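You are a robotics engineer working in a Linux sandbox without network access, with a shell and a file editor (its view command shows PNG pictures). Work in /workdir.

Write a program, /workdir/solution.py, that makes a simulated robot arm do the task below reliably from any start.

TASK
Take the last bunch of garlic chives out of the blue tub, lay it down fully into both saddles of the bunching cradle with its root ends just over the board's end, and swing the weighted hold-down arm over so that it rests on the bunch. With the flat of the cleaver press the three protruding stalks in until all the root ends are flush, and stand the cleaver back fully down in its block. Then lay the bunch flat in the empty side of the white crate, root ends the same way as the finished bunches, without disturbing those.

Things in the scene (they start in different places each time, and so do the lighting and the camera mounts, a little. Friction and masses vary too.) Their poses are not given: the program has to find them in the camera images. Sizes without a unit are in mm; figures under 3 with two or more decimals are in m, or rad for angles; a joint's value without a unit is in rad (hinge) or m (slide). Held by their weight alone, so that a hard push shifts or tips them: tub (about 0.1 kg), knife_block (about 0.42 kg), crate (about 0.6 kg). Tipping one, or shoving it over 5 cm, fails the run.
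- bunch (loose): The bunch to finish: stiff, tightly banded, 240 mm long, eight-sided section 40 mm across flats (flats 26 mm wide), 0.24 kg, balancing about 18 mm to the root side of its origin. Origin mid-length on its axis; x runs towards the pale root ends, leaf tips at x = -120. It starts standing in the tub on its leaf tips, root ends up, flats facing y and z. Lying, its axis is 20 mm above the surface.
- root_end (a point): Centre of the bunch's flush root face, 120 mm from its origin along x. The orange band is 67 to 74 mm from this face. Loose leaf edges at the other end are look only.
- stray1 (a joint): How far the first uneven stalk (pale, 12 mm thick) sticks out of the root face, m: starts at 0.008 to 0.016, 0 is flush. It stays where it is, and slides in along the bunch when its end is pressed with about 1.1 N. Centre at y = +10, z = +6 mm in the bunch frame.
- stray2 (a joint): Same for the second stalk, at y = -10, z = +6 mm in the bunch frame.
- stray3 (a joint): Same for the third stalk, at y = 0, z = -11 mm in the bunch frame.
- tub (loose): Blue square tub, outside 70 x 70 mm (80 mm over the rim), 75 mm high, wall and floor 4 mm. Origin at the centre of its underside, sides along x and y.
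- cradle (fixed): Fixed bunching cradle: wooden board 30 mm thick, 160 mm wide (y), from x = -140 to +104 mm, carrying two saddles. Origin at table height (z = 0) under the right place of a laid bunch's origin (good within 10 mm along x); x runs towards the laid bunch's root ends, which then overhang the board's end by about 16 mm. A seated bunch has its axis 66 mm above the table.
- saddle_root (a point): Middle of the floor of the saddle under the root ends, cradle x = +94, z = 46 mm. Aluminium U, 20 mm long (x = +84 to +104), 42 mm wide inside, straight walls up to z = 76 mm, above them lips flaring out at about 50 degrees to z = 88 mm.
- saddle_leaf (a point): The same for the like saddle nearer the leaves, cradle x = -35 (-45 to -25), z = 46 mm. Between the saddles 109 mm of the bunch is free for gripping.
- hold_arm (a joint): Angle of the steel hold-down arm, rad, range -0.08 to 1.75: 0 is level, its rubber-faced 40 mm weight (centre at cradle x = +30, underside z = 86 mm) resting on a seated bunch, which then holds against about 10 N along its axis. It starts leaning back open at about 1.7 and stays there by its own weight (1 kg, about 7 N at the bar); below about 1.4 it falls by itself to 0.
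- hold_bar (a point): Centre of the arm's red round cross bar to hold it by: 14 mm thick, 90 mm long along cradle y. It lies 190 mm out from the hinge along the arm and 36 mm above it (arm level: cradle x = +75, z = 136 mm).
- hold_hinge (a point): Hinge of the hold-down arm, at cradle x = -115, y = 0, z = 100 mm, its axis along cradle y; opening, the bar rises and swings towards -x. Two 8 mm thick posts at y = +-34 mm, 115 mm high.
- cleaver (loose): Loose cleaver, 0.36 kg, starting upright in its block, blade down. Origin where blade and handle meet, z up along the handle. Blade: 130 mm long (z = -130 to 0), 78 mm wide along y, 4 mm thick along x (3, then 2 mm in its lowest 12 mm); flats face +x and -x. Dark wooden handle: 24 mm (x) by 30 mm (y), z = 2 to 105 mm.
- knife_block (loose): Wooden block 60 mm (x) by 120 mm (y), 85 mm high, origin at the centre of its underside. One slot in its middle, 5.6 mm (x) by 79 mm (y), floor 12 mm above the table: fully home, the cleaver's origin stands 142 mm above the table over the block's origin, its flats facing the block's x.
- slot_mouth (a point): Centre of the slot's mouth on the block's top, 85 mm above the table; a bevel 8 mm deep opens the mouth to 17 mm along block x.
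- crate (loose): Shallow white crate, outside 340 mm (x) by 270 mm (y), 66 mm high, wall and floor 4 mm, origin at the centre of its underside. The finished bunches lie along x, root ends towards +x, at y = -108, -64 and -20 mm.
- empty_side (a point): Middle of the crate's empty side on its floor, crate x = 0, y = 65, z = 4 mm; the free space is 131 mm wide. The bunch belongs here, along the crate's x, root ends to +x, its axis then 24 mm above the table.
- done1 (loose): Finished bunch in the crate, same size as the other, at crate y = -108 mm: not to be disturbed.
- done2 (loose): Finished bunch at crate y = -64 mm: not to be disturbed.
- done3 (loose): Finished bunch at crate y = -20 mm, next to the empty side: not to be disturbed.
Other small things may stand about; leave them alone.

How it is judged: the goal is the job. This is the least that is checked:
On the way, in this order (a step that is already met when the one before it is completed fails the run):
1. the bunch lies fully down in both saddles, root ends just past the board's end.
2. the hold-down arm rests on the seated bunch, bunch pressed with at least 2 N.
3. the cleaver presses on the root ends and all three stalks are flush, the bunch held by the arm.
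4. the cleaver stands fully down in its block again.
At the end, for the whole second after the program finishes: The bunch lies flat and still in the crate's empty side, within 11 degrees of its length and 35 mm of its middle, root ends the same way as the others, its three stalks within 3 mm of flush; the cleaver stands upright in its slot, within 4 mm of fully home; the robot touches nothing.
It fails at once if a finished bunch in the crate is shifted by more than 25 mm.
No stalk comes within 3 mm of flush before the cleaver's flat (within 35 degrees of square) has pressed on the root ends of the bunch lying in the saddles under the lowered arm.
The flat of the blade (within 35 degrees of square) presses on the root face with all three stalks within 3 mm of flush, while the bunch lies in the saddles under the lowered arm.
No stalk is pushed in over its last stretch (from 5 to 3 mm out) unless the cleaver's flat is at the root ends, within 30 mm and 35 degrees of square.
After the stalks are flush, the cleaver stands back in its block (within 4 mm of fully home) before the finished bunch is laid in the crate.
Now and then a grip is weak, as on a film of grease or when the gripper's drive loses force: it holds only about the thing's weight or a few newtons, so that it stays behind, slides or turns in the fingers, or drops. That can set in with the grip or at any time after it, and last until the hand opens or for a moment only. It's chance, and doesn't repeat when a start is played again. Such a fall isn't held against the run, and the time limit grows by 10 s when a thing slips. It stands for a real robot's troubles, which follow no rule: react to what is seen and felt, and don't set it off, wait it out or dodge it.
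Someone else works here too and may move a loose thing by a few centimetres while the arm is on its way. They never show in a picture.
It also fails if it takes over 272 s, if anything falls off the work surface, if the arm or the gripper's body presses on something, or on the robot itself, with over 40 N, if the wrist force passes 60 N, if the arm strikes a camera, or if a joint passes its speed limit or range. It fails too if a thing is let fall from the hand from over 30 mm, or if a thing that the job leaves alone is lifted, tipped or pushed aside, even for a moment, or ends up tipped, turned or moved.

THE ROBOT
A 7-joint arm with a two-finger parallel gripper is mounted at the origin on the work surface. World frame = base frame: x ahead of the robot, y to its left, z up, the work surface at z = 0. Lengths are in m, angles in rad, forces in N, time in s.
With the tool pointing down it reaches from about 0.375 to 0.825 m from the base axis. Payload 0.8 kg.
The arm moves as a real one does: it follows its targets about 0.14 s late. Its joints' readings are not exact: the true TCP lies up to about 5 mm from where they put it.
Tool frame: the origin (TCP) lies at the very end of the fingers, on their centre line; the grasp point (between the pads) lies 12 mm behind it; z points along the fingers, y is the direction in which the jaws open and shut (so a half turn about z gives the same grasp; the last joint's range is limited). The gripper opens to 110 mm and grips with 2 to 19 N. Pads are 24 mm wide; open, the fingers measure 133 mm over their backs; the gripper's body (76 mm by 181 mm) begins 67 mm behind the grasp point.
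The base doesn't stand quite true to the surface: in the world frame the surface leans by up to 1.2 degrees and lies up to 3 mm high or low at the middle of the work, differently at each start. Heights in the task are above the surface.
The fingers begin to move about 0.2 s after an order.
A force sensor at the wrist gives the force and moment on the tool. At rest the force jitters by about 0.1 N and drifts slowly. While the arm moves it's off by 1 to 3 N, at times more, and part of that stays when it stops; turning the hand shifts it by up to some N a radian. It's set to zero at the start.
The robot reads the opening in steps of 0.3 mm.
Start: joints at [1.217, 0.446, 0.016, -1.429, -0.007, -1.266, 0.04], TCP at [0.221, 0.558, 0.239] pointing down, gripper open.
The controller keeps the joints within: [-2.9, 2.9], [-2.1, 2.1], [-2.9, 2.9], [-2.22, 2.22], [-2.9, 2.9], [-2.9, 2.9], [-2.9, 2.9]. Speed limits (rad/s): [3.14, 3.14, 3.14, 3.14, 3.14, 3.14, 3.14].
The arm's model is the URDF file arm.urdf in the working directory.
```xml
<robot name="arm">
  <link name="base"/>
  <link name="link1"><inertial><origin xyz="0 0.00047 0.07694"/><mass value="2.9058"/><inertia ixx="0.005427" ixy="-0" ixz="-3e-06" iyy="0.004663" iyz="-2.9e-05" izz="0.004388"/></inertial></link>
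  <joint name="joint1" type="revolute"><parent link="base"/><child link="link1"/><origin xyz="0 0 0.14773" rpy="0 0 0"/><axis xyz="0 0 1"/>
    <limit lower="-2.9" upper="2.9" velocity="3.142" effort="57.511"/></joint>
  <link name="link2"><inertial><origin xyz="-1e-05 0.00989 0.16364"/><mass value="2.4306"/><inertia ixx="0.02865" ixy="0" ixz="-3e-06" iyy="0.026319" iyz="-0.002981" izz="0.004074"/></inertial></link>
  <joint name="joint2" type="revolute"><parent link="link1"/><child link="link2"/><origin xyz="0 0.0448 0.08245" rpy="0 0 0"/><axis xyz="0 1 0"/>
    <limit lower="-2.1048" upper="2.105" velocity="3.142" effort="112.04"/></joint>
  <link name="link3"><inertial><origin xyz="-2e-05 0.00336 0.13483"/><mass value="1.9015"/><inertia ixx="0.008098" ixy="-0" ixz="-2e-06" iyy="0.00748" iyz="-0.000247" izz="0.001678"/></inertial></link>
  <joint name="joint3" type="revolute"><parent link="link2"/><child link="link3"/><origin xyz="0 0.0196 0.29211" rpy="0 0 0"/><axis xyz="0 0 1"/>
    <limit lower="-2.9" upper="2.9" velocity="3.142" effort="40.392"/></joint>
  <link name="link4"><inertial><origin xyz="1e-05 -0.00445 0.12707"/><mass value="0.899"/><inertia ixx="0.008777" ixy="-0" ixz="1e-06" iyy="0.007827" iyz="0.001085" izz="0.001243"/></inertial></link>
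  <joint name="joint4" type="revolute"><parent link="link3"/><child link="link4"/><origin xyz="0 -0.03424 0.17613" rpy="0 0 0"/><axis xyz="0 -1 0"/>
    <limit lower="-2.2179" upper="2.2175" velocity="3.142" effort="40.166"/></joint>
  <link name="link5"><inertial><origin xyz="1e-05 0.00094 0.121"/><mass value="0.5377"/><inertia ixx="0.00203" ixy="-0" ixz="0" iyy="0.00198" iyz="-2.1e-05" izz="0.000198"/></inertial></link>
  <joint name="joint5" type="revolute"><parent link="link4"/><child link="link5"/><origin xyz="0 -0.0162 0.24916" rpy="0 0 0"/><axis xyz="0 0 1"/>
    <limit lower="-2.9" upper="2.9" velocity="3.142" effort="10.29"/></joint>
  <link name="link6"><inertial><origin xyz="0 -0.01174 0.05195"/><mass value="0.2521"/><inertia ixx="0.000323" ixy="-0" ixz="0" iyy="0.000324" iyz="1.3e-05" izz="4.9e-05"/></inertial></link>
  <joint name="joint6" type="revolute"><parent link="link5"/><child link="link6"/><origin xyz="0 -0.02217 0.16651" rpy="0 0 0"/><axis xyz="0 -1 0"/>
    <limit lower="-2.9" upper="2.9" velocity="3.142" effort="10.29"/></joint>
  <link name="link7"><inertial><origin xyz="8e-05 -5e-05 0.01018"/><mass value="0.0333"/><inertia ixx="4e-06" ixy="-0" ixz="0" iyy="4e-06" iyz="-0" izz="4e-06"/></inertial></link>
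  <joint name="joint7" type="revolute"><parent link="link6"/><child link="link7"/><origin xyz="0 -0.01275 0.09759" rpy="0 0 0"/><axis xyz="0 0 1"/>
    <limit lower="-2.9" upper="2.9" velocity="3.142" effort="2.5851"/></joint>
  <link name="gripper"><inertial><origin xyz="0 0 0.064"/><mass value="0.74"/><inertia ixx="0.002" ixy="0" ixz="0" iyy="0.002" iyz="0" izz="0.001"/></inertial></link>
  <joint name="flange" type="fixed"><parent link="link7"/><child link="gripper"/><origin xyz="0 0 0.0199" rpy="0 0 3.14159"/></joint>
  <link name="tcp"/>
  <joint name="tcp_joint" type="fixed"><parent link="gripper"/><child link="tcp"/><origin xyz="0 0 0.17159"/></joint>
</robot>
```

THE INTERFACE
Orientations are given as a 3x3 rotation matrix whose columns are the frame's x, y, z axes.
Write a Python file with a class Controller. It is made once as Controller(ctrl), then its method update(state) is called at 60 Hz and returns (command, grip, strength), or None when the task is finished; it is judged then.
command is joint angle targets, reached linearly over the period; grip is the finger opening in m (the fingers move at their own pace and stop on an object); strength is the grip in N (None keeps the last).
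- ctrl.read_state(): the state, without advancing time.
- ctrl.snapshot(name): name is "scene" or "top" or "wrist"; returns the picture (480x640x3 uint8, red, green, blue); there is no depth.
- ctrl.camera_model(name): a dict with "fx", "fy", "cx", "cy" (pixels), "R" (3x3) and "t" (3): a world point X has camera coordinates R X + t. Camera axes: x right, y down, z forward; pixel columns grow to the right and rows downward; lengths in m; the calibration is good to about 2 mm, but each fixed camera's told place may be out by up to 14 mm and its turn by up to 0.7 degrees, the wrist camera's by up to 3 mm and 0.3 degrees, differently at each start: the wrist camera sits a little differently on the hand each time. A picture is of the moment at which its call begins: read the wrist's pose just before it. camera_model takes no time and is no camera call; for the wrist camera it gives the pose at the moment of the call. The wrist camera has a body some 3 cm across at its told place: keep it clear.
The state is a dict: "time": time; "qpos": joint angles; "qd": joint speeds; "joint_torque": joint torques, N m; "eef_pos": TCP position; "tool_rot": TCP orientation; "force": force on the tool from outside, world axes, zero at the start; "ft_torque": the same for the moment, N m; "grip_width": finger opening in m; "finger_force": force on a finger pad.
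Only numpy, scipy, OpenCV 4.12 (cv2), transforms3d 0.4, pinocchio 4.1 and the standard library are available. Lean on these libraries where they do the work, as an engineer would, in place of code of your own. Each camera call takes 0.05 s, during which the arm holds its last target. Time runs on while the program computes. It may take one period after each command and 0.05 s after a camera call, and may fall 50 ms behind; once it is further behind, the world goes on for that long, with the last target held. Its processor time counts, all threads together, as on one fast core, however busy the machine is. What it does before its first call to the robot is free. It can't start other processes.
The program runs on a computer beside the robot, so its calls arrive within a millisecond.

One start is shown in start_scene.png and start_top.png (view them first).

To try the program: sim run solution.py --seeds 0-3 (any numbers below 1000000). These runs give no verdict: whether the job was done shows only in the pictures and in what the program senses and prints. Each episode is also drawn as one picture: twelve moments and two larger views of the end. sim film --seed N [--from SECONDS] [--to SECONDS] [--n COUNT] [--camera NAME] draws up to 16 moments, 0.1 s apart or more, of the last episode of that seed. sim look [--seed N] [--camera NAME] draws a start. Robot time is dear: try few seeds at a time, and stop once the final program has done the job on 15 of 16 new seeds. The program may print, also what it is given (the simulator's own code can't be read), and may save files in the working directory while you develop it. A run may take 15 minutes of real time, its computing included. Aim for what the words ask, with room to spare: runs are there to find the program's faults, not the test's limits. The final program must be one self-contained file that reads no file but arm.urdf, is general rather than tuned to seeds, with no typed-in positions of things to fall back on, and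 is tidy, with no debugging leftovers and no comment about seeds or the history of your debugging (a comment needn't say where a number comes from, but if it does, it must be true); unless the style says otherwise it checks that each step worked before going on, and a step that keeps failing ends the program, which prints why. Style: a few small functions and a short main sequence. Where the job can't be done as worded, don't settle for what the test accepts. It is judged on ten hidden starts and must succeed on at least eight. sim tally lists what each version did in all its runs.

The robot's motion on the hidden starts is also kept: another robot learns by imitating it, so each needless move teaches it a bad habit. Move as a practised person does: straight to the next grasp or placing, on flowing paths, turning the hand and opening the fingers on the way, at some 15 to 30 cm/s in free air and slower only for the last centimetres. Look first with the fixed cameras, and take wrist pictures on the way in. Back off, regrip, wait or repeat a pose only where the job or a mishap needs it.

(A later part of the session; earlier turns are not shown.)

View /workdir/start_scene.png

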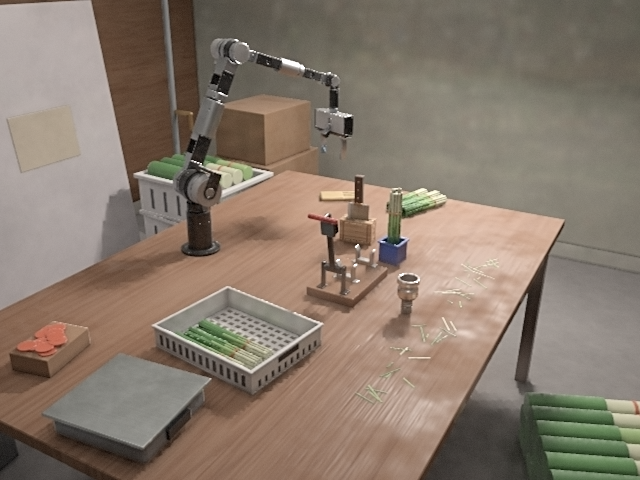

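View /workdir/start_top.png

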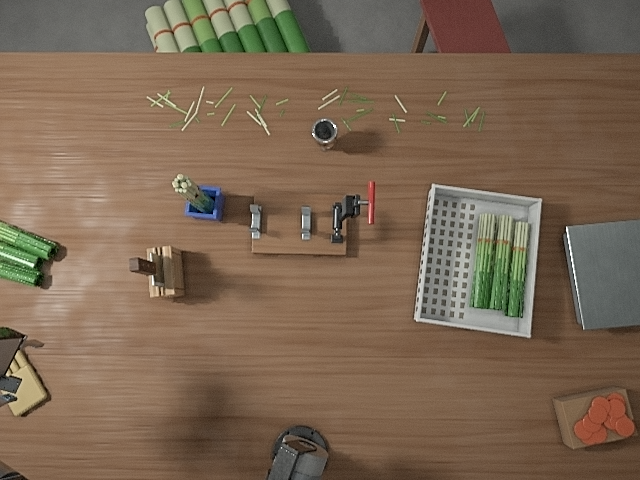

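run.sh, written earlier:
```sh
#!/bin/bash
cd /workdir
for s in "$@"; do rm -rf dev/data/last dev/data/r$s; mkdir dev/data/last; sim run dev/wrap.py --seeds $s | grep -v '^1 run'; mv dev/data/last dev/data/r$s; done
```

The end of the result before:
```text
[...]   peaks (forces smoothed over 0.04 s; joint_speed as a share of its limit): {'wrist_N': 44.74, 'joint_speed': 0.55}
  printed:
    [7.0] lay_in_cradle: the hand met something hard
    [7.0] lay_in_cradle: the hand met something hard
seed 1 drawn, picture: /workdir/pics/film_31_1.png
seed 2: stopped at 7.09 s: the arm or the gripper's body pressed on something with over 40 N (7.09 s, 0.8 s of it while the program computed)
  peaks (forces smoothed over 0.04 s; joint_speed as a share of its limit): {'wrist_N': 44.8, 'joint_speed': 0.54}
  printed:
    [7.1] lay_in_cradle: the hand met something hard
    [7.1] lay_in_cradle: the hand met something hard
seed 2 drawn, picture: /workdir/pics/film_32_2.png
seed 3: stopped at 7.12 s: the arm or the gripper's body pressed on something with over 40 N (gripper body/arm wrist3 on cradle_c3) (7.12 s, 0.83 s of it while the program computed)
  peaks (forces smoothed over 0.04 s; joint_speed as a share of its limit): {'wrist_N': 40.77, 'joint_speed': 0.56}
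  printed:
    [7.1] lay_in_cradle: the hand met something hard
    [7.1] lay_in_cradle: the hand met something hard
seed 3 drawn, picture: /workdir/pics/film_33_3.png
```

```bash
cd /workdir && wc -l solution.py && cat solution.py | sed -n 1,520p
```

```bash
cd /workdir && cat dev/dry.py dev/wrap.py dev/run.sh dev/an.py dev/ed.py; ls dev dev/data
```

```text
1138 solution.py
"""Finish a bunch of garlic chives: tub, cradle, hold-down arm, cleaver, crate.

Things are found by colour in the top picture, then tracked by fitting the edges of
box models to wrist pictures. Every motion is a generator that yields one command a period.
"""
from collections import deque
from itertools import product

import cv2
import numpy as np
import pinocchio as pin
from numpy.linalg import inv, norm
from scipy.interpolate import BSpline
from scipy.spatial.transform import Rotation

cv2.setNumThreads(1)
MM, DT, EYE = 1e-3, 1 / 60, np.eye(4)
FAST, NEAR, TOUCH, TURN = 0.27, 0.09, 0.025, 1.3  # m/s, and rad/s for the hand's turning
OPEN, STRONG, UP = 0.11, 19.0, np.array([0, 0, 1.0])


class Mishap(Exception):
    """A step did not work."""


# ---------------------------------------------------------------- geometry

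def pose(x=0, y=0, z=0, rx=0, ry=0, rz=0):
    T = np.eye(4)
    T[:3, :3], T[:3, 3] = pin.rpy.rpyToMatrix(float(rx), float(ry), float(rz)), (x, y, z)
    return T


def apply(T, points):
    return points @ T[:3, :3].T + T[:3, 3]


def unit(v):
    return v / (norm(v, axis=-1, keepdims=True) + 1e-12)


def angle_between(A, B):
    return norm(pin.log3(A[:3, :3].T @ B[:3, :3]))


def to_coords(T):
    """Hand pose as position, lean from straight down (2) and yaw; these interpolate well."""
    lean = pin.log3(pin.Quaternion.FromTwoVectors(np.array([0, 0, -1.0]), T[:3, 2].copy()).matrix())
    x = pin.exp3(-lean) @ T[:3, 0]
    radial = np.arctan2(T[1, 3], T[0, 3])
    return np.r_[T[:3, 3], lean[:2], radial + (np.arctan2(x[1], x[0]) - radial + np.pi) % (2 * np.pi) - np.pi]


def from_coords(c):
    T = pose(*c[:3], rx=np.pi, rz=c[5])
    T[:3, :3] = pin.exp3(np.r_[c[3:5], 0]) @ T[:3, :3]
    return T


def spline(points):
    k = min(2, len(points) - 1)
    return BSpline(np.r_[[0] * k, np.linspace(0, 1, len(points) - k + 1), [1] * k], np.array(points), k)


# ---------------------------------------------------------------- models (sizes in mm)

def box(x, y, z, frame=EYE, edges="xyz", weight=1.0, rings=None):
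    """A part of a shape; `edges` names the directions of its visible edges."""
    lo, hi = np.sort(np.array([x, y, z], float).T * MM, axis=0)
    return frame @ pose(*(lo + hi) / 2), (hi - lo) / 2, edges, weight, rings


def rod(length, radius, frame, rings, weight=1.0):
    """A round part along the frame's x, with visible rings at some places."""
    return box((-length / 2, length / 2), (-radius, radius), (-radius, radius), frame, "", weight, rings)


def both_sides(parts):
    return [*parts(1), *parts(-1)]


def edge_samples(half, edges, weight, rings, step):
    """Rows of: point, edge direction, way it faces (zero: any), distance to a rod's outline, weight."""
    def places(a):
        count = max(1, int(2 * half[a] / step + 0.5))
        return half[a] * ((2 * np.arange(count) + 1) / count - 1)
    for a in map("xyz".index, edges):
        for t, i, j in product(places(a), (-1, 1), (-1, 1)):
            point = np.roll((t, i * half[a - 2], j * half[a - 1]), a)
            yield *point, *EYE[a, :3], 0, 0, 0, 0, weight * min(1, 2 * half[a] / step)
    if rings is not None:
        for t, side in product(places(0), (-1, 1)):
            yield t, 0, 0, 1, 0, 0, 0, 0, 0, side * half[1], weight
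        for x, a in product(np.array(rings) * MM, np.arange(0, 2 * np.pi, step / 2 / half[1])):
            c, s = np.cos(a), np.sin(a)
            yield x, c * half[1], s * half[1], 0, -s, c, np.sign(x), c, s, 0, weight


class Shape:
    """Boxes and rods, with points sampled along their edges."""

    def __init__(self, *parts, step=5 * MM):
        self.into = np.array([inv(part[0]) for part in parts]).reshape(-1, 4, 4)
        self.half = np.array([part[1] for part in parts]).reshape(-1, 3)
        rows = np.array([[*apply(frame, np.array(row[:3])), *frame[:3, :3] @ row[3:6], *frame[:3, :3] @ row[6:9],
                          *row[9:], index if rest[-1] is not None else -1]
                         for index, (frame, *rest) in enumerate(parts)
                         for row in edge_samples(*rest, step)]).reshape(-1, 12)
        self.points, self.along, self.facing = rows[:, :3], rows[:, 3:6], rows[:, 6:9]
        self.radius, self.weight, self.rod = rows[:, 9], rows[:, 10], rows[:, 11].astype(int)

    def carrying(self, other, T):
        """This shape joined with another that stands at T."""
        both, turn = Shape(), T[:3, :3].T
        added = dict(into=other.into @ inv(T), half=other.half, points=apply(T, other.points),
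                     along=other.along @ turn, facing=other.facing @ turn, radius=other.radius,
                     weight=other.weight, rod=other.rod + len(self.half) * (other.rod >= 0))
        for field, values in added.items():
            setattr(both, field, np.concatenate([getattr(self, field), values]))
        return both

    def hides(self, eye, points, grow):
        """Per box and point: is the box in the line of sight?"""
        start = (self.into @ np.r_[eye, 1])[:, :3, None]
        ray = self.into[:, :3, :3] @ (points - eye).T + 1e-12
        half = self.half[:, :, None] + grow
        a, b = (-half - start) / ray, (half - start) / ray
        near, far = np.minimum(a, b).max(1), np.maximum(a, b).min(1)
        return (near < far) & (near < 1) & (far > 0)

    def outline(self, eye):
        """The edge points seen from `eye`, their directions and weights."""
        points = self.points + self.radius[:, None] * unit(np.cross(self.along, self.points - eye))
        hidden, round = self.hides(eye, points, -0.3 * MM), self.rod >= 0
        hidden[self.rod[round], round] = False
        seen = ~hidden.any(0) & ((self.facing * (eye - points)).sum(1) >= 0)
        return points[seen], self.along[seen], self.weight[seen]

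    def distance(self, points):
        """From each point to the nearest box."""
        local = self.into[:, :3, :3] @ points.T + self.into[:, :3, 3:]
        return np.sqrt((np.maximum(abs(local) - self.half[:, :, None], 0) ** 2).sum(1).min(0))


def saddle(middle):
    x = (middle - 10, middle + 10)
    return [box(x, (-21, 21), (30, 46)), box(x, (-42, 42), (30, 33))] + both_sides(lambda s: [
        box(x, (21 * s, 28.4 * s), (30, 76)),
        box(x, (0, 5 * s), (0, 15.7), pose(0, 21 * MM * s, 76 * MM, rx=-0.7 * s))])


def fingers(opening):
    y = opening / 2 / MM
    return Shape(*both_sides(lambda s: [box((-12, 12), (y * s, (y + 11) * s), (-45, 0), edges=""),
                                        box((-13, 13), ((y + 2) * s, (y + 18) * s), (-79, -45), edges=""),
                                        box((-13, 13), (y * s, 91 * s), (-90, -77), edges="")]))


BODY = Shape(box((-38, 38), (-91, 91), (-175, -79), edges=""), box((38, 88), (-20, 20), (-172, -134), edges=""),
             box((-45, 45), (-45, 45), (-330, -175), edges=""))
PADS = Shape(box((-11, 11), (55, 58), (-27.6, -0.5)), box((-11, 11), (-58, -56), (-27.6, -0.5)), step=2 * MM)
BUNCH = Shape(rod(240, 21, EYE, (120, -120)))
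TUB = Shape(box((-35, 35), (-35, 35), (0, 70)), *both_sides(lambda s: [
    box((31 * s, 40 * s), (-40, 40), (70, 75), edges="yz"), box((-40, 40), (31 * s, 40 * s), (70, 75), edges="x")]))
CRADLE = Shape(box((-140, 104), (-80, 80), (0, 30), weight=0.6), *saddle(94), *saddle(-35),
               rod(50, 11.4, pose(-115 * MM, 0, 100 * MM, rz=np.pi / 2), ()),
               *both_sides(lambda s: [box((-123, -107), (30 * s, 38 * s), (30, 115)),
                                      box((-130, -100), (28 * s, 50 * s), (30, 34))]))
HOLD_ARM = Shape(box((12, 196), (-7, 7), (-5, 5), edges="x"), box((125, 165), (-20, 20), (-14, 20)),
                 rod(90, 7, pose(190 * MM, 0, 36 * MM, rz=np.pi / 2), (-45, 45), weight=2))
BLOCK = Shape(box((-30, 30), (-60, 60), (0, 77), edges=""), *both_sides(lambda s: [
    box((8.5 * s, 30 * s), (-60, 60), (0, 85)), box((-2.8, 2.8), (39.5 * s, 60 * s), (76, 85))]))
CLEAVER = Shape(box((-2, 2), (-39, 39), (-130, 0)), box((-11.6, 11.6), (-14.6, 14.6), (2, 105), weight=2))
CRATE = Shape(box((-170, 170), (-135, 135), (0, 4), edges="xy", weight=0.4), *both_sides(lambda s: [
    box((166 * s, 173 * s), (-138, 138), (62, 66), edges="y"), box((166 * s, 170 * s), (-135, 135), (4, 62), edges=""),
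    box((-173, 173), (131 * s, 138 * s), (62, 66), edges="x"), box((-170, 170), (131 * s, 135 * s), (4, 62), edges="")]),
    *[rod(240, 19.5, pose(0, y * MM, 24 * MM), (120, 50), 0.5) for y in (-108, -64, -20)], step=12 * MM)

IN_TUB, IN_CRADLE = pose(z=124 * MM, ry=-np.pi / 2), pose(z=66 * MM)
IN_BLOCK, IN_CRATE = pose(z=142 * MM), pose(y=65 * MM, z=24 * MM)
HINGE, BAR, ARM_OPEN = pose(-115 * MM, 0, 100 * MM), np.array([190, 0, 36]) * MM, 1.75
PINCH = pose(z=-13 * MM)  # the middle of the pads, in the tool frame


def play(*rows):
    """How far a thing may be off in the plane it slides in (x, y, z in mm; rx, ry, rz): as a rule, and at worst."""
    return np.array(rows) * (MM, MM, MM, 1, 1, 1)


LOOSE = play((20, 20, 4, 0.007, 0.007, 0.1), (54, 54, 0, 0, 0, 0.25))
FIXED = play((3, 3, 4, 0.01, 0.01, 0.01), (6, 6, 0, 0, 0, 0))
HINGED = play((0.5, 0.5, 1, 0.003, 0.003, 0.03), (0, 0, 0, 0, 0, 0.06))
SLOTTED = play((0.5, 0.5, 3, 0.008, 0.015, 0.01), (0, 0, 0, 0, 0, 0))
FALLEN = play((10, 10, 15, 0.2, 0.15, 0.1), (24, 24, 0, 0, 0, 0.27))
HELD = play((4, 6, 0.3, 0.01, 0.01, 0.04), (8, 30, 0, 0, 0, 0.25))
BUNCH_STANDING = play((3, 3, 1, 0.005, 0.005, 0.001), (6, 6, 3, 0.15, 0.15, 0.001))
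BUNCH_SEATED = play((10, 0.5, 1, 0.001, 0.005, 0.005), (25, 0.5, 1, 0.001, 0.005, 0.005))
BUNCH_LYING = play((10, 10, 2, 0.001, 0.005, 0.1), (22, 22, 30, 0.001, 0.25, 0.2))
BUNCH_HELD = play((10, 0.7, 0.3, 0.005, 0.005, 0.004), (25, 4, 0.3, 0.005, 0.005, 0.25))


class Frame:
    def __init__(self, T=EYE):
        self.pose = T


class Thing:
    """Something that rests on a base (a Frame or a Thing), free to slide and turn in a plane."""

    def __init__(self, name, shape):
        self.name, self.shape, self.base, self.lost = name, shape, None, False

    def put(self, base, local, play, plane=None):
        plane = pose(*local[:3, 3]) if plane is None else plane
        self.base, self.plane, self.model, self.play = base, plane, inv(plane) @ local, play
        self.shift, self.quality, self.seen = np.zeros(6), 0, False

    def local(self, shift=None):
        return self.plane @ pose(*(self.shift if shift is None else shift)) @ self.model

    @property
    def pose(self):
        return self.base.pose @ self.local()


# ---------------------------------------------------------------- seeing

LOG = np.log(np.arange(256, dtype=np.float32) + 12)
OPPONENT = np.float32([[0.33, 0.34, 0.33], [2.5, -2.5, 0], [0.75, 0.75, -1.5]])


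class View:
    """A picture with its camera, in log brightness and two log colour ratios."""

    def __init__(self, image, camera, correction=EYE):
        self.image = image
        self.focal, self.centre = np.array([camera["fx"], camera["fy"]]), np.array([camera["cx"], camera["cy"]])
        self.into = pin.SE3(np.array(camera["R"]), np.array(camera["t"])).homogeneous @ correction
        self.eye = inv(self.into)[:3, 3]
        self.colour = cv2.GaussianBlur(cv2.transform(cv2.LUT(image, LOG), OPPONENT), (0, 0), 0.9)
        self.blockers, self.maps = None, {}

    def bunch_maps(self):
        """Where the picture looks like the bunch's pale stalks, its leaves, its band, and none of them."""
        _, red, yellow = cv2.split(self.colour)
        pale = np.float32((red < 0.22) & (yellow - red > 0.15) & (yellow > 0.08))
        green, band = np.float32((red < -0.25) & (yellow > -0.15)), np.float32((red > 0.9) & (yellow > 0.45))
        stalks = np.maximum(pale, green)
        return [stalks - 0.5 * green, 0.5 * (stalks + green), band, 1 - stalks]

    def project(self, points):
        q = apply(self.into, points)
        return q[..., :2] / np.maximum(q[..., 2:], MM) * self.focal + self.centre

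    def lift(self, pixel, height):
        ray = np.r_[(np.array(pixel) - self.centre) / self.focal, 1] @ self.into[:3, :3]
        return self.eye + ray * (height - self.eye[2]) / ray[2]

    def normals(self, T, points, along):
        """Unit normals in the picture of edges at pose T, and how long the edges look (0 to 1)."""
        world = apply(T, points)
        tangent = self.project(apply(T, points + along * MM)) - self.project(world)
        length = norm(tangent, axis=1) * apply(self.into, world)[:, 2] / (self.focal[0] * MM)
        return unit(tangent)[:, ::-1] * (1, -1), np.minimum(1, 1.5 * length)

    def edges(self, shape, T):
        """The shape's visible edge points at pose T, their directions and their weights."""
        points, along, weight = shape.outline(apply(inv(T), self.eye))
        world = apply(T, points)
        pixels = self.project(world)
        seen = ((pixels > 4) & (pixels < (635, 464))).all(1)
        if self.blockers:
            seen[seen] = ~self.blockers.hides(self.eye, world[seen], 1.5 * MM).any(0)
        return points[seen], along[seen], weight[seen] * self.normals(T, points[seen], along[seen])[1]

    def contrast(self, pixels, normals, offsets):
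        """The colour step across each edge point, at some offsets along its normal."""
        n = np.float32(normals[:, None])
        at, side = np.float32(pixels[:, None] + n * offsets[:, None]), n[..., ::-1] * np.float32((1.5, -1.5))
        step = sum(i * cv2.remap(self.colour, at + i * n + j * side, None, cv2.INTER_LINEAR,
                                 borderMode=cv2.BORDER_REPLICATE) for i, j in product((-1, 1), repeat=2))
        return norm(step, axis=2) / 2

    def edge_maps(self, scale):
        """Edge strength for eight directions, in a picture `scale` times smaller."""
        if scale not in self.maps:
            small = cv2.resize(self.colour, None, fx=1 / scale, fy=1 / scale, interpolation=cv2.INTER_AREA)
            gx, gy = cv2.Sobel(small, -1, 1, 0, scale=0.25), cv2.Sobel(small, -1, 0, 1, scale=0.25)
            cos, sin = (cv2.transform(g, np.ones((1, 3))) for g in (gx * gx - gy * gy, 2 * gx * gy))
            maps = [cv2.sqrt(np.maximum(0, cv2.addWeighted(cos, np.cos(a), sin, np.sin(a), 0)))
                    for a in np.arange(8) * np.pi / 4]
            self.maps[scale] = np.array([cv2.GaussianBlur(g / (g + 0.2), (3, 3), 0) for g in maps])
        return self.maps[scale]


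def search(view, thing, shape, scale):
    """Best edge score, and its shift, on a grid over the thing's play in its plane."""
    maps, plane, best = view.edge_maps(scale), thing.base.pose @ thing.plane, (0, thing.shift)
    edges = view.edges(shape, thing.pose)
    points, along, weight = (a[::len(a) // 130 + 1] for a in edges)
    if len(points) < 20:
        return best
    step = 1.5 * scale * np.median(apply(view.into @ thing.pose, points)[:, 2]) / view.focal[0]
    lever = np.percentile(norm(apply(thing.model, points)[:, :2], axis=1), 80)
    xs, ys, turns = (np.arange(-int(r / s + 0.5), int(r / s + 0.5) + 1) * s
                     for r, s in zip(thing.play[1, [0, 1, 5]], (step, step, step / lever)))
    grid = np.stack(np.meshgrid(xs, ys), -1).reshape(-1, 2)
    moves = np.float32(grid @ (view.into @ plane)[:3, :2].T)
    for turn in turns:
        shift = thing.shift + (0, 0, 0, 0, 0, turn)
        T = thing.base.pose @ thing.local(shift)
        normals = view.normals(T, points, along)[0]
        q = np.float32(apply(view.into @ T, points)).T[:, None] + moves.T[:, :, None]
        col, row = (np.clip((q[i] / q[2] * float(view.focal[i]) + float(view.centre[i] + 0.5)) / scale,
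                            0, maps.shape[2 - i] - 1).astype(int) for i in (0, 1))
        direction = np.round(np.arctan2(normals[:, 1], normals[:, 0]) * 8 / np.pi).astype(int) % 8
        scores = maps[direction, row, col] @ weight / (weight.sum() + 1e-9)
        if scores.max() > best[0]:
            best = scores.max(), shift + np.r_[grid[scores.argmax()], 0, 0, 0, 0]
    return best


def refine(view, thing, shape, shift):
    """Gauss-Newton fit of the thing's edges to the picture: its quality (0 to 1) and the shift."""
    plane, expected = thing.base.pose @ thing.plane, thing.shift * (1, 1, 0, 0, 0, 1)
    prior = np.diag(thing.play[0] ** -2.0)
    for turn, reach in enumerate((5, 4, 3, 2, 1.5, 1.5)):
        T = thing.base.pose @ thing.local(shift)
        if turn % 3 == 0:
            points, along, weight = view.edges(shape, T)
        if len(points) < 20:
            return 0, shift
        normals = view.normals(T, points, along)[0]
        pixels, offsets = view.project(apply(T, points)), np.linspace(-2 * reach, 2 * reach, 25)
        c = view.contrast(pixels, normals, offsets)
        before, peak, after = c[:, :-2], c[:, 1:-1], c[:, 2:]
        score = peak / (peak + 0.25) * np.exp(-0.5 * (offsets[1:-1] / reach) ** 2) * (peak >= before) * (peak > after)
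        where = offsets[1:-1] + (before - after) / np.minimum(before - 2 * peak + after, -1e-9) * reach / 12
        error, score = where[np.arange(len(c)), score.argmax(1)], score.max(1)
        slope = np.c_[normals * view.focal, -(normals * (pixels - view.centre)).sum(1)]
        slope = slope / apply(view.into @ T, points)[:, 2:] @ (view.into @ plane)[:3, :3]
        J, step = np.c_[slope, np.cross(apply(inv(plane) @ T, points) - shift[:3], slope)], np.zeros(6)
        for _ in range(3):
            w = 0.25 * weight * score / (1 + (2 * (error - J @ step) / reach) ** 2)
            step = np.linalg.solve(J.T @ (J * w[:, None]) + prior, J.T @ (w * error) + prior @ (expected - shift))
        turned = pin.rpy.matrixToRpy(pin.exp3(step[3:]) @ pose(*shift)[:3, :3])
        shift = np.r_[shift[:3] + step[:3], turned]
    return weight @ score / weight.sum(), shift


# Spots on and beside the bunch: along it, sideways and towards the camera (mm), which map, weight.
BUNCH_SPOTS = np.array(
    [(x, s * y, z, kind, 1) for x in range(-112, 120, 12) if abs(x - 50) > 7 for s in (-1, 1)
     for y, z, kind in (((9, 17, 0), (18, 0, 0), (23, 0, 3)) if x > 50 else ((9, 17, 1), (19.5, 0, 1), (24.5, 0, 3)))]
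    + [(49.5, y, z, 2, 4) for y, z in ((-13, 14), (-8, 17), (8, 17), (13, 14))]
    + [(x, y, 0, 3, 1) for x in (-135, 142) for y in (-12, 0, 12)])


def fit_bunch(view, thing, play):
    """Fit the bunch to its colours by sampling ever nearer to the best poses: the quality and the shift."""
    plane, expected, spots = thing.base.pose @ thing.plane, thing.shift * (1, 1, 0, 0, 0, 1), BUNCH_SPOTS
    blur = max(0.7, 0.7 * MM * view.focal[0] / norm(thing.pose[:3, 3] - view.eye))
    maps = np.array([cv2.GaussianBlur(cv2.pyrDown(m), (0, 0), blur) for m in view.bunch_maps()])
    shift, spread, random = thing.shift, np.diag(play ** 2) * 2, np.random.default_rng(0)
    for _ in range(9):
        trials = np.vstack([shift, random.multivariate_normal(shift, spread, 200, method="cholesky")])
        turns = plane[:3, :3] @ Rotation.from_euler("xyz", trials[:, 3:]).as_matrix()
        middle, axis = apply(plane, trials[:, :3]) + turns @ thing.model[:3, 3], turns @ thing.model[:3, 0]
        side = unit(np.cross(view.eye - middle, axis))
        points = middle[:, None] + spots[:, :3] * MM @ np.stack([axis, side, np.cross(axis, side)], 1)
        pixels = view.project(points)
        seen = ((pixels[0] > 0) & (pixels[0] < (639, 460))).all(1)
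        if view.blockers:
            seen &= ~view.blockers.hides(view.eye, points[0], 0).any(0)
        if seen.sum() < 25:
            return 0, shift
        col, row = np.clip(pixels[:, seen] / 2 + 0.5, 0, (319, 230)).astype(int).transpose(2, 0, 1)
        match = maps[spots[seen, 3].astype(int), row, col] @ spots[seen, 4] / spots[seen, 4].sum()
        best = trials[np.argsort(0.003 * (((trials - expected) / play) ** 2).sum(1) - match)[:20]]
        shift, spread = best.mean(0), 0.3 * spread + np.cov(best.T)
    return match[0], shift


def blobs(view, score, height):
    """Centres, at the given height, of the patches of positive score within reach, strongest first."""
    _, labels, _, centres = cv2.connectedComponentsWithStats(np.uint8(score > 0))
    strength = np.bincount(labels.ravel(), np.maximum(score, 0).ravel())
    found = [view.lift(centres[i], height) for i in np.argsort(-strength)[:60] if strength[i] > 0]
    return [p for p in found if 0.3 < norm(p[:2]) < 0.8]


def find(view, thing, base, planes, attitudes, play, scale=1):
    """Fits of a thing tried in each attitude on each plane, best first: (quality, pose on the base)."""
    trials = []
    for plane, attitude in product(planes, attitudes):
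        thing.put(base, plane @ attitude, play, plane)
        fit = fit_bunch(view, thing, play[1]) if thing.shape is BUNCH else search(view, thing, thing.shape, scale)
        trials.append((*fit, plane, attitude))
    fits = []
    for quality, shift, thing.plane, thing.model in sorted(trials, key=lambda trial: -trial[0])[:6]:
        if thing.shape is not BUNCH:
            quality, shift = refine(view, thing, thing.shape, shift)
        fits.append((quality, thing.local(shift)))
    return sorted(fits, key=lambda fit: -fit[0])


def planes_at(spots, turn, step):
    return [pose(*spot[:2], rz=yaw) for spot in spots for yaw in np.arange(0, turn - 0.01, step)]


def handle_spots(view, height, size):
    """Places of dark, reddish patches some `size` pixels wide."""
    light, red, yellow = cv2.split(view.colour)
    brown = np.clip(np.median(light[::8, ::8]) - light, 0, 1) * (1 + np.clip(4 * (red - yellow), -0.5, 1))
    return blobs(view, cv2.blur(brown, (size, size)) - cv2.blur(brown, (4 * size, 4 * size)) - 0.15, height)


def survey(view):
    """Poses of the tub, cradle, block and crate from the top picture."""
    def locate(name, shape, spots, mark, reach, turn):
        wide = play((20, 20, 0.5, 0.001, 0.001, 0.1), (reach, reach, 0, 0, 0, np.pi / 12))
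        fits = find(view, Thing(name, shape), Frame(), planes_at(spots, turn, np.pi / 6), [pose(-mark[0], -mark[1])], wide)
        if not fits or fits[0][0] < 0.3:
            raise Mishap(f"the {name} is not in the top picture")
        return fits[0][1]

    _, red, yellow = cv2.split(view.colour)
    opened = HINGE @ pose(ry=-ARM_OPEN)
    bar = apply(opened, BAR)
    tub = locate("tub", TUB.carrying(BUNCH, IN_TUB), blobs(view, -0.25 - yellow, 0.05)[:1], (0, 0), 25, np.pi / 2)
    cradle = locate("cradle", CRADLE.carrying(HOLD_ARM, opened),
                    blobs(view, red - 1.6 * abs(yellow) - 0.2, bar[2])[:2], bar, 8, 2 * np.pi)
    crate = locate("crate", CRATE, blobs(view, -0.3 - red, 0.04)[:1], (-0.035, -0.064), 15, 2 * np.pi)
    spots = [p for p in handle_spots(view, 0.19, 7)
             if all(norm(p[:2] - T[:2, 3]) > gap for T, gap in ((tub, 0.08), (cradle, 0.17), (crate, 0.24)))]
    block = locate("knife block", BLOCK.carrying(CLEAVER, IN_BLOCK), spots[:3], (0, 0), 35, np.pi)
    return tub, cradle, block @ pose(rz=np.pi * (block[:3, 0] @ cradle[:3, 0] < 0)), crate


def track(view, thing, things, hand):
    """Fit one thing, with whatever it carries, to a picture. Yields to spread the work.

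    A fit near the last pose is kept unless one from a wide search is clearly better.
    """
    shape, view.blockers = thing.shape, hand
    for other in things:
        if other.base is thing and not other.lost:
            shape = shape.carrying(other.shape, other.local())
        elif other is not thing and not other.lost:
            view.blockers = view.blockers.carrying(other.shape, other.pose)
    if thing.shape is BUNCH:
        near, good = fit_bunch(view, thing, thing.play[0]), 0.6
        yield
        wide = fit_bunch(view, thing, thing.play[1]) if near[0] < 0.92 else near
    else:
        if len(view.edges(shape, thing.pose)[0]) < 70:
            return
        near, good = refine(view, thing, shape, thing.shift), 0.3
        yield
        guess, wide = search(view, thing, shape, 3)[1], near
        if norm(apply(thing.local(guess) - thing.local(near[1]), shape.points[::20]), axis=1).max() > 4 * MM:
            yield
            wide = refine(view, thing, shape, guess)
    thing.quality, shift = wide if wide[0] > max(near[0], good) + 0.05 else near
    if thing.quality > good:
        thing.shift, thing.seen = shift, True


# ---------------------------------------------------------------- moving

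SHOULDER, WRIST = np.array([0, 0, 0.23]), np.array([0, 0, -0.289])  # in the base and in the tool frame
SMOOTH = np.convolve(np.ones(11), np.ones(11)) / 121


class Robot:
    """Follows hand poses through a smoothing filter, feels forces and watches things on the way."""

    def __init__(self, ctrl, things):
        self.model = pin.buildModelFromUrdf("arm.urdf")
        self.data, self.tcp = self.model.createData(), self.model.getFrameId("tcp")
        self.ctrl, self.things, self.state = ctrl, things, ctrl.read_state()
        self.q, self.trail = np.array(self.state["qpos"]), deque(maxlen=len(SMOOTH))
        self.pace, self.ahead = 1, 0  # slowing for fast joints; periods to run ahead around a picture
        self.wrenches, self.zero = deque([np.zeros(6)], 12), np.zeros(6)
        self.opening, self.strength = OPEN, STRONG
        self.held, self.width, self.taken_at = None, 0, None
        self.hand, self.mount = Frame(self.pose), EYE  # the hand at the last picture; its camera's error
        self.halt()
        self.watch()

    @property
    def pose(self):
        return pin.SE3(np.array(self.state["tool_rot"]), np.array(self.state["eef_pos"])).homogeneous

    @property
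    def wrench(self):
        return np.mean(list(self.wrenches)[-3:], axis=0) - self.zero

    def pushed(self, direction):
        return self.wrench[:3] @ direction

    def tare(self):
        self.zero = np.mean(self.wrenches, axis=0)

    def solve(self, T, q):
        """Joint angles for a hand pose, near q, with the elbow drawn upright and the joints off their limits."""
        limit = self.model.upperPositionLimit - 0.04
        for _ in range(3):
            J = pin.computeFrameJacobian(self.model, self.data, q, self.tcp, pin.LOCAL_WORLD_ALIGNED)
            pin.framesForwardKinematics(self.model, self.data, q)
            now = self.data.oMf[self.tcp]
            error = np.r_[T[:3, 3] - now.translation, pin.log3(T[:3, :3] @ now.rotation.T)]
            drift = -0.01 * q * (np.arange(7) == 2) - 0.015 * (q - np.clip(q, 0.7 - limit, limit - 0.7))
            step = drift + J.T @ np.linalg.solve(J @ J.T + 1e-4 * np.eye(6), error - J @ drift)
            q = np.clip(q + step / max(1, abs(step).max() / 0.3), -limit, limit)
        return q

    def strain(self, T):
        """How near the joints come to their limits at a hand pose."""
        q = self.q
```

```text
# kinematic dry run: perfect tracking, no wrist vision
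import sys; sys.path[:0]=['/workdir','/workdir/dev']
import solution as S, pickle, numpy as np, pinocchio as pin, cv2, os
from plot import plot
np.set_printoptions(suppress=True,linewidth=220,precision=2)
S.print=lambda *a:a[0]=='roll' and print(round(a[1],1),a[3],end=' ')
S.Robot.looking=lambda s,t:iter(()); S.Robot.calibrate=lambda s:None
PH=['']
def wrap(cls,n):
    f=getattr(cls,n)
    def g(s,*a,**k):
        old=PH[0]; PH[0]=n if cls is S.Controller else old+'.'+n; r=yield from f(s,*a,**k); PH[0]=old; return r
    setattr(cls,n,g)
for n in ('bunch_into_cradle','swing_arm','press_stalks','stand_cleaver','bunch_into_crate'): wrap(S.Controller,n)
wrap(S.Robot,'fly')
def close(s,t,w): s.grasped=w; s.held=t; s.opening=w; s.state['grip_width']=w; yield from s.wait(.6)
S.Robot.close=close
def run(i):
    d=pickle.load(open(f'/workdir/dev/data/s{i}.pkl','rb')); st=dict(d['state'])
    class C:
        read_state=lambda s:st; snapshot=lambda s,n:d[n][0]; camera_model=lambda s,n:d[n][1]
    c=S.Controller(C()); r=c.robot; m=r.model; da=m.createData(); Q=[];P=[];flights=[]; last=''
    while True:
        o=c.update(st)
        if o is None: break
        pin.framesForwardKinematics(m,da,o[0]); T=da.oMf[r.tcp].homogeneous.copy()
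        st=dict(st,time=st['time']+1/60,qpos=o[0],eef_pos=T[:3,3],tool_rot=T[:3,:3],grip_width=o[1]); Q.append(o[0]); P.append(T[:3,3]); r.hand.pose=T
        if PH[0].endswith('fly'):
            if last!=PH[0]: flights.append({})
            if len(Q)%3==0:
                sh=S.hand_shape(o[1])
                if r.held: sh=sh.carrying(r.held.shape,r.held.local())
                for t in c.things:
                    if t is not r.held:
                        dd=sh.distance(S.apply(np.linalg.inv(T)@t.pose,t.shape.points)).min(); flights[-1][t.name]=min(dd,flights[-1].get(t.name,9))
        last=PH[0]
    Q=np.array(Q);P=np.array(P)
    print(i,f"zmax={P[:200,2].max():.2f} T={st['time']:.1f} qd={abs(np.diff(Q,axis=0)).max()*60:.2f} lim={(m.upperPositionLimit-abs(Q).max(0)).min():.2f} min|q6|={abs(Q[:,5]).min():.2f}",' | '.join(' '.join(f'{k[:3]}{v*1000:.0f}' for k,v in f.items() if v<.03) for f in flights))
    return Q,P
for i in map(int,sys.argv[1:]): Q,P=run(i)
t=np.arange(len(Q))/60
plot([('q',t,Q),('qd',t[1:],np.diff(Q,axis=0)*60),('p',t,P),('v',t[1:],np.linalg.norm(np.diff(P,axis=0),axis=1)*60)],'/workdir/m.png',1800,300)
# development wrapper: runs solution.py and records what it senses
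import sys, os, pickle, time, zlib, traceback, json
sys.path[:0]=['/workdir','/workdir/dev']
import numpy as np, cv2
import solution as S
from dr import draw, show
np.set_printoptions(suppress=True,linewidth=200,precision=2)
CFG=json.load(open('/workdir/dev/cfg.json')) if os.path.exists('/workdir/dev/cfg.json') else {}
F=open('/workdir/dev/data/last/log.pkl','wb')
class L:
    def __init__(s,k): s.k=k; s.n=0
    def append(s,x): pickle.dump((s.k,x),F); F.flush(); s.n+=1
    def __len__(s): return s.n
REC={k:L(k) for k in ('log','fits','pics')}
NOW=[0];HOLD=[0]
_track=S.track
def track(view,thing,things,*a):
    before=thing.pose; t=NOW[0]; q0=thing.quality; thing.quality=-1
    yield from _track(view,thing,things,*a)
    REC['fits'].append(dict(t=t,name=thing.name,pic=view.idx,q=thing.quality,before=before,pose=thing.pose,local=thing.local(),shift=thing.shift.copy(),blockers=(view.blockers.into,view.blockers.half),base=getattr(thing.base,'name','')))
    if thing.quality==-1: thing.quality=q0
S.track=track
_init=S.View.__init__
def init(self,image,camera,*a):
    _init(self,image,camera,*a); self.idx=len(REC['pics']); np.save(f'/workdir/dev/data/last/{self.idx}.npy',image); REC['pics'].append((None,camera,a,NOW[0]))
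S.View.__init__=init
_print=print
S.print=lambda *a:_print(f'[{NOW[0]:.1f}]',*a)
class Controller(S.Controller):
    def update(self,st):
        NOW[0]=st['time']; t=time.process_time()
        try: r=super().update(st)
        except Exception: traceback.print_exc(file=sys.stdout); r=None
        R=self.robot
        REC['log'].append(dict(st=st,q=R.q,target=R.target,give=R.give,zero=R.zero,cpu=time.process_time()-t,held=R.held and R.held.name,opening=R.opening))
        if r is None or st['time']>CFG.get('stop',250):
            return None
        f=CFG.get('fault')
        if f and f[0]<st['time']<f[1]: r=(r[0],r[1] if f[2]>0 else st['grip_width']+.004,max(2,f[2]))
        return r
#!/bin/bash
cd /workdir
for s in "$@"; do rm -rf dev/data/last dev/data/r$s; mkdir dev/data/last; sim run dev/wrap.py --seeds $s | grep -v '^1 run'; mv dev/data/last dev/data/r$s; done
import sys; sys.path[:0]=['/workdir','/workdir/dev']
import pickle,numpy as np,cv2,solution as S
from dr import *; from plot import plot
np.set_printoptions(suppress=True,linewidth=200,precision=2)
from load import load
R=load(sys.argv[1]); mode=sys.argv[2]
a,b=(float(x) for x in sys.argv[3:5]) if len(sys.argv)>4 else (0,999)
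SH={'tub':S.TUB,'cradle':S.CRADLE,'knife block':S.BLOCK,'crate':S.CRATE,'bunch':S.BUNCH,'cleaver':S.CLEAVER,'hold-down arm':S.HOLD_ARM}
if mode=='plot':
    L=[l for l in R['log'] if a<=l['st']['time']<=b]; t=np.array([l['st']['time'] for l in L]); g=lambda k:np.array([l['st'][k] for l in L])
    P=g('eef_pos')
    plot([('speed',t[1:],np.linalg.norm(np.diff(P,axis=0),axis=1)/np.diff(t)),('pos',t,P-P[0] if b<900 else P),('force',t,g('force')),('torque',t,g('ft_torque')),('grip mm, finger N',t,np.c_[g('grip_width')*1000,g('finger_force')*5]),('q',t,g('qpos')),('give',t,[l['give']*1000 for l in L]),('dt, cpu',t[1:],np.clip(np.c_[np.diff(t),[l['cpu'] for l in L[:-1]]],0,.2))],'/workdir/m.png',1800,200)
if mode=='fits':
    for f in R['fits']:
        if a<=f['t']<=b and f['q']>=0: print(f"{f['t']:.1f} p{f['pic']} {f['name'][:8]:8s} q={f['q']:.2f}",show(f['pose']),(f['shift']*[1e3,1e3,1e3,57.3,57.3,57.3]).round(1))
if mode=='pics':
    out=[]; st=int(sys.argv[5]) if len(sys.argv)>5 else 1
    for i,(im,cam,ar,t) in enumerate(R['pics']):
        if a<=t<=b:
            v=S.View(im,cam,*ar); o=im[:,:,::-1].copy(); txt=f'{i} t={t:.1f}'
            for f in R['fits']:
                if f['pic']==i and f['q']>=0:
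                    v.blockers=S.Shape(); v.blockers.into,v.blockers.half=f['blockers']; v.image=o[:,:,::-1]; o=draw(v,[(SH[f['name']],f['pose'])],1); txt+=f" {f['name'][:6]} {f['q']:.2f}"
            cv2.putText(o,txt,(5,20),0,.6,(255,255,255),2); out.append(o)
    out=out[::st][:12]
    while len(out)%3: out.append(out[0]*0)
    cv2.imwrite('/workdir/m2.png',np.vstack([np.hstack(out[i:i+3]) for i in range(0,len(out),3)]))
class Ed:
    def __init__(s,f='/workdir/solution.py'): s.f=f; s.s=open(f).read()
    def rep(s,a,b):
        assert a in s.s,a
        s.s=s.s.replace(a,b)
    def between(s,a,b,new):
        i=s.s.index(a); j=s.s.index(b,i) if b else len(s.s); s.s=s.s[:i]+new+s.s[j:]
    def save(s): open(s.f,'w').write(s.s)
dev:
an.py
cfg.json
data
dr.py
dry.py
e1.py
e2.py
ed.py
grab.py
load.py
load2.py
mot.py
plot.py
run.sh
t1.py
t2.py
t3.py
t4.py
t5.py
t6.py
t7.py
t8.py
t9.py
v1.py
vis.py
wrap.py

dev/data:
e1.pkl
e2.pkl
exp.pkl
r0.pkl
r1
r2
r3
s0.pkl
s1.pkl
s10.pkl
s11.pkl
s12.pkl
s13.pkl
s14.pkl
s15.pkl
s16.pkl
s17.pkl
s18.pkl
s19.pkl
s2.pkl
s3.pkl
s4.pkl
s5.pkl
s6.pkl
s7.pkl
s8.pkl
s9.pkl
```

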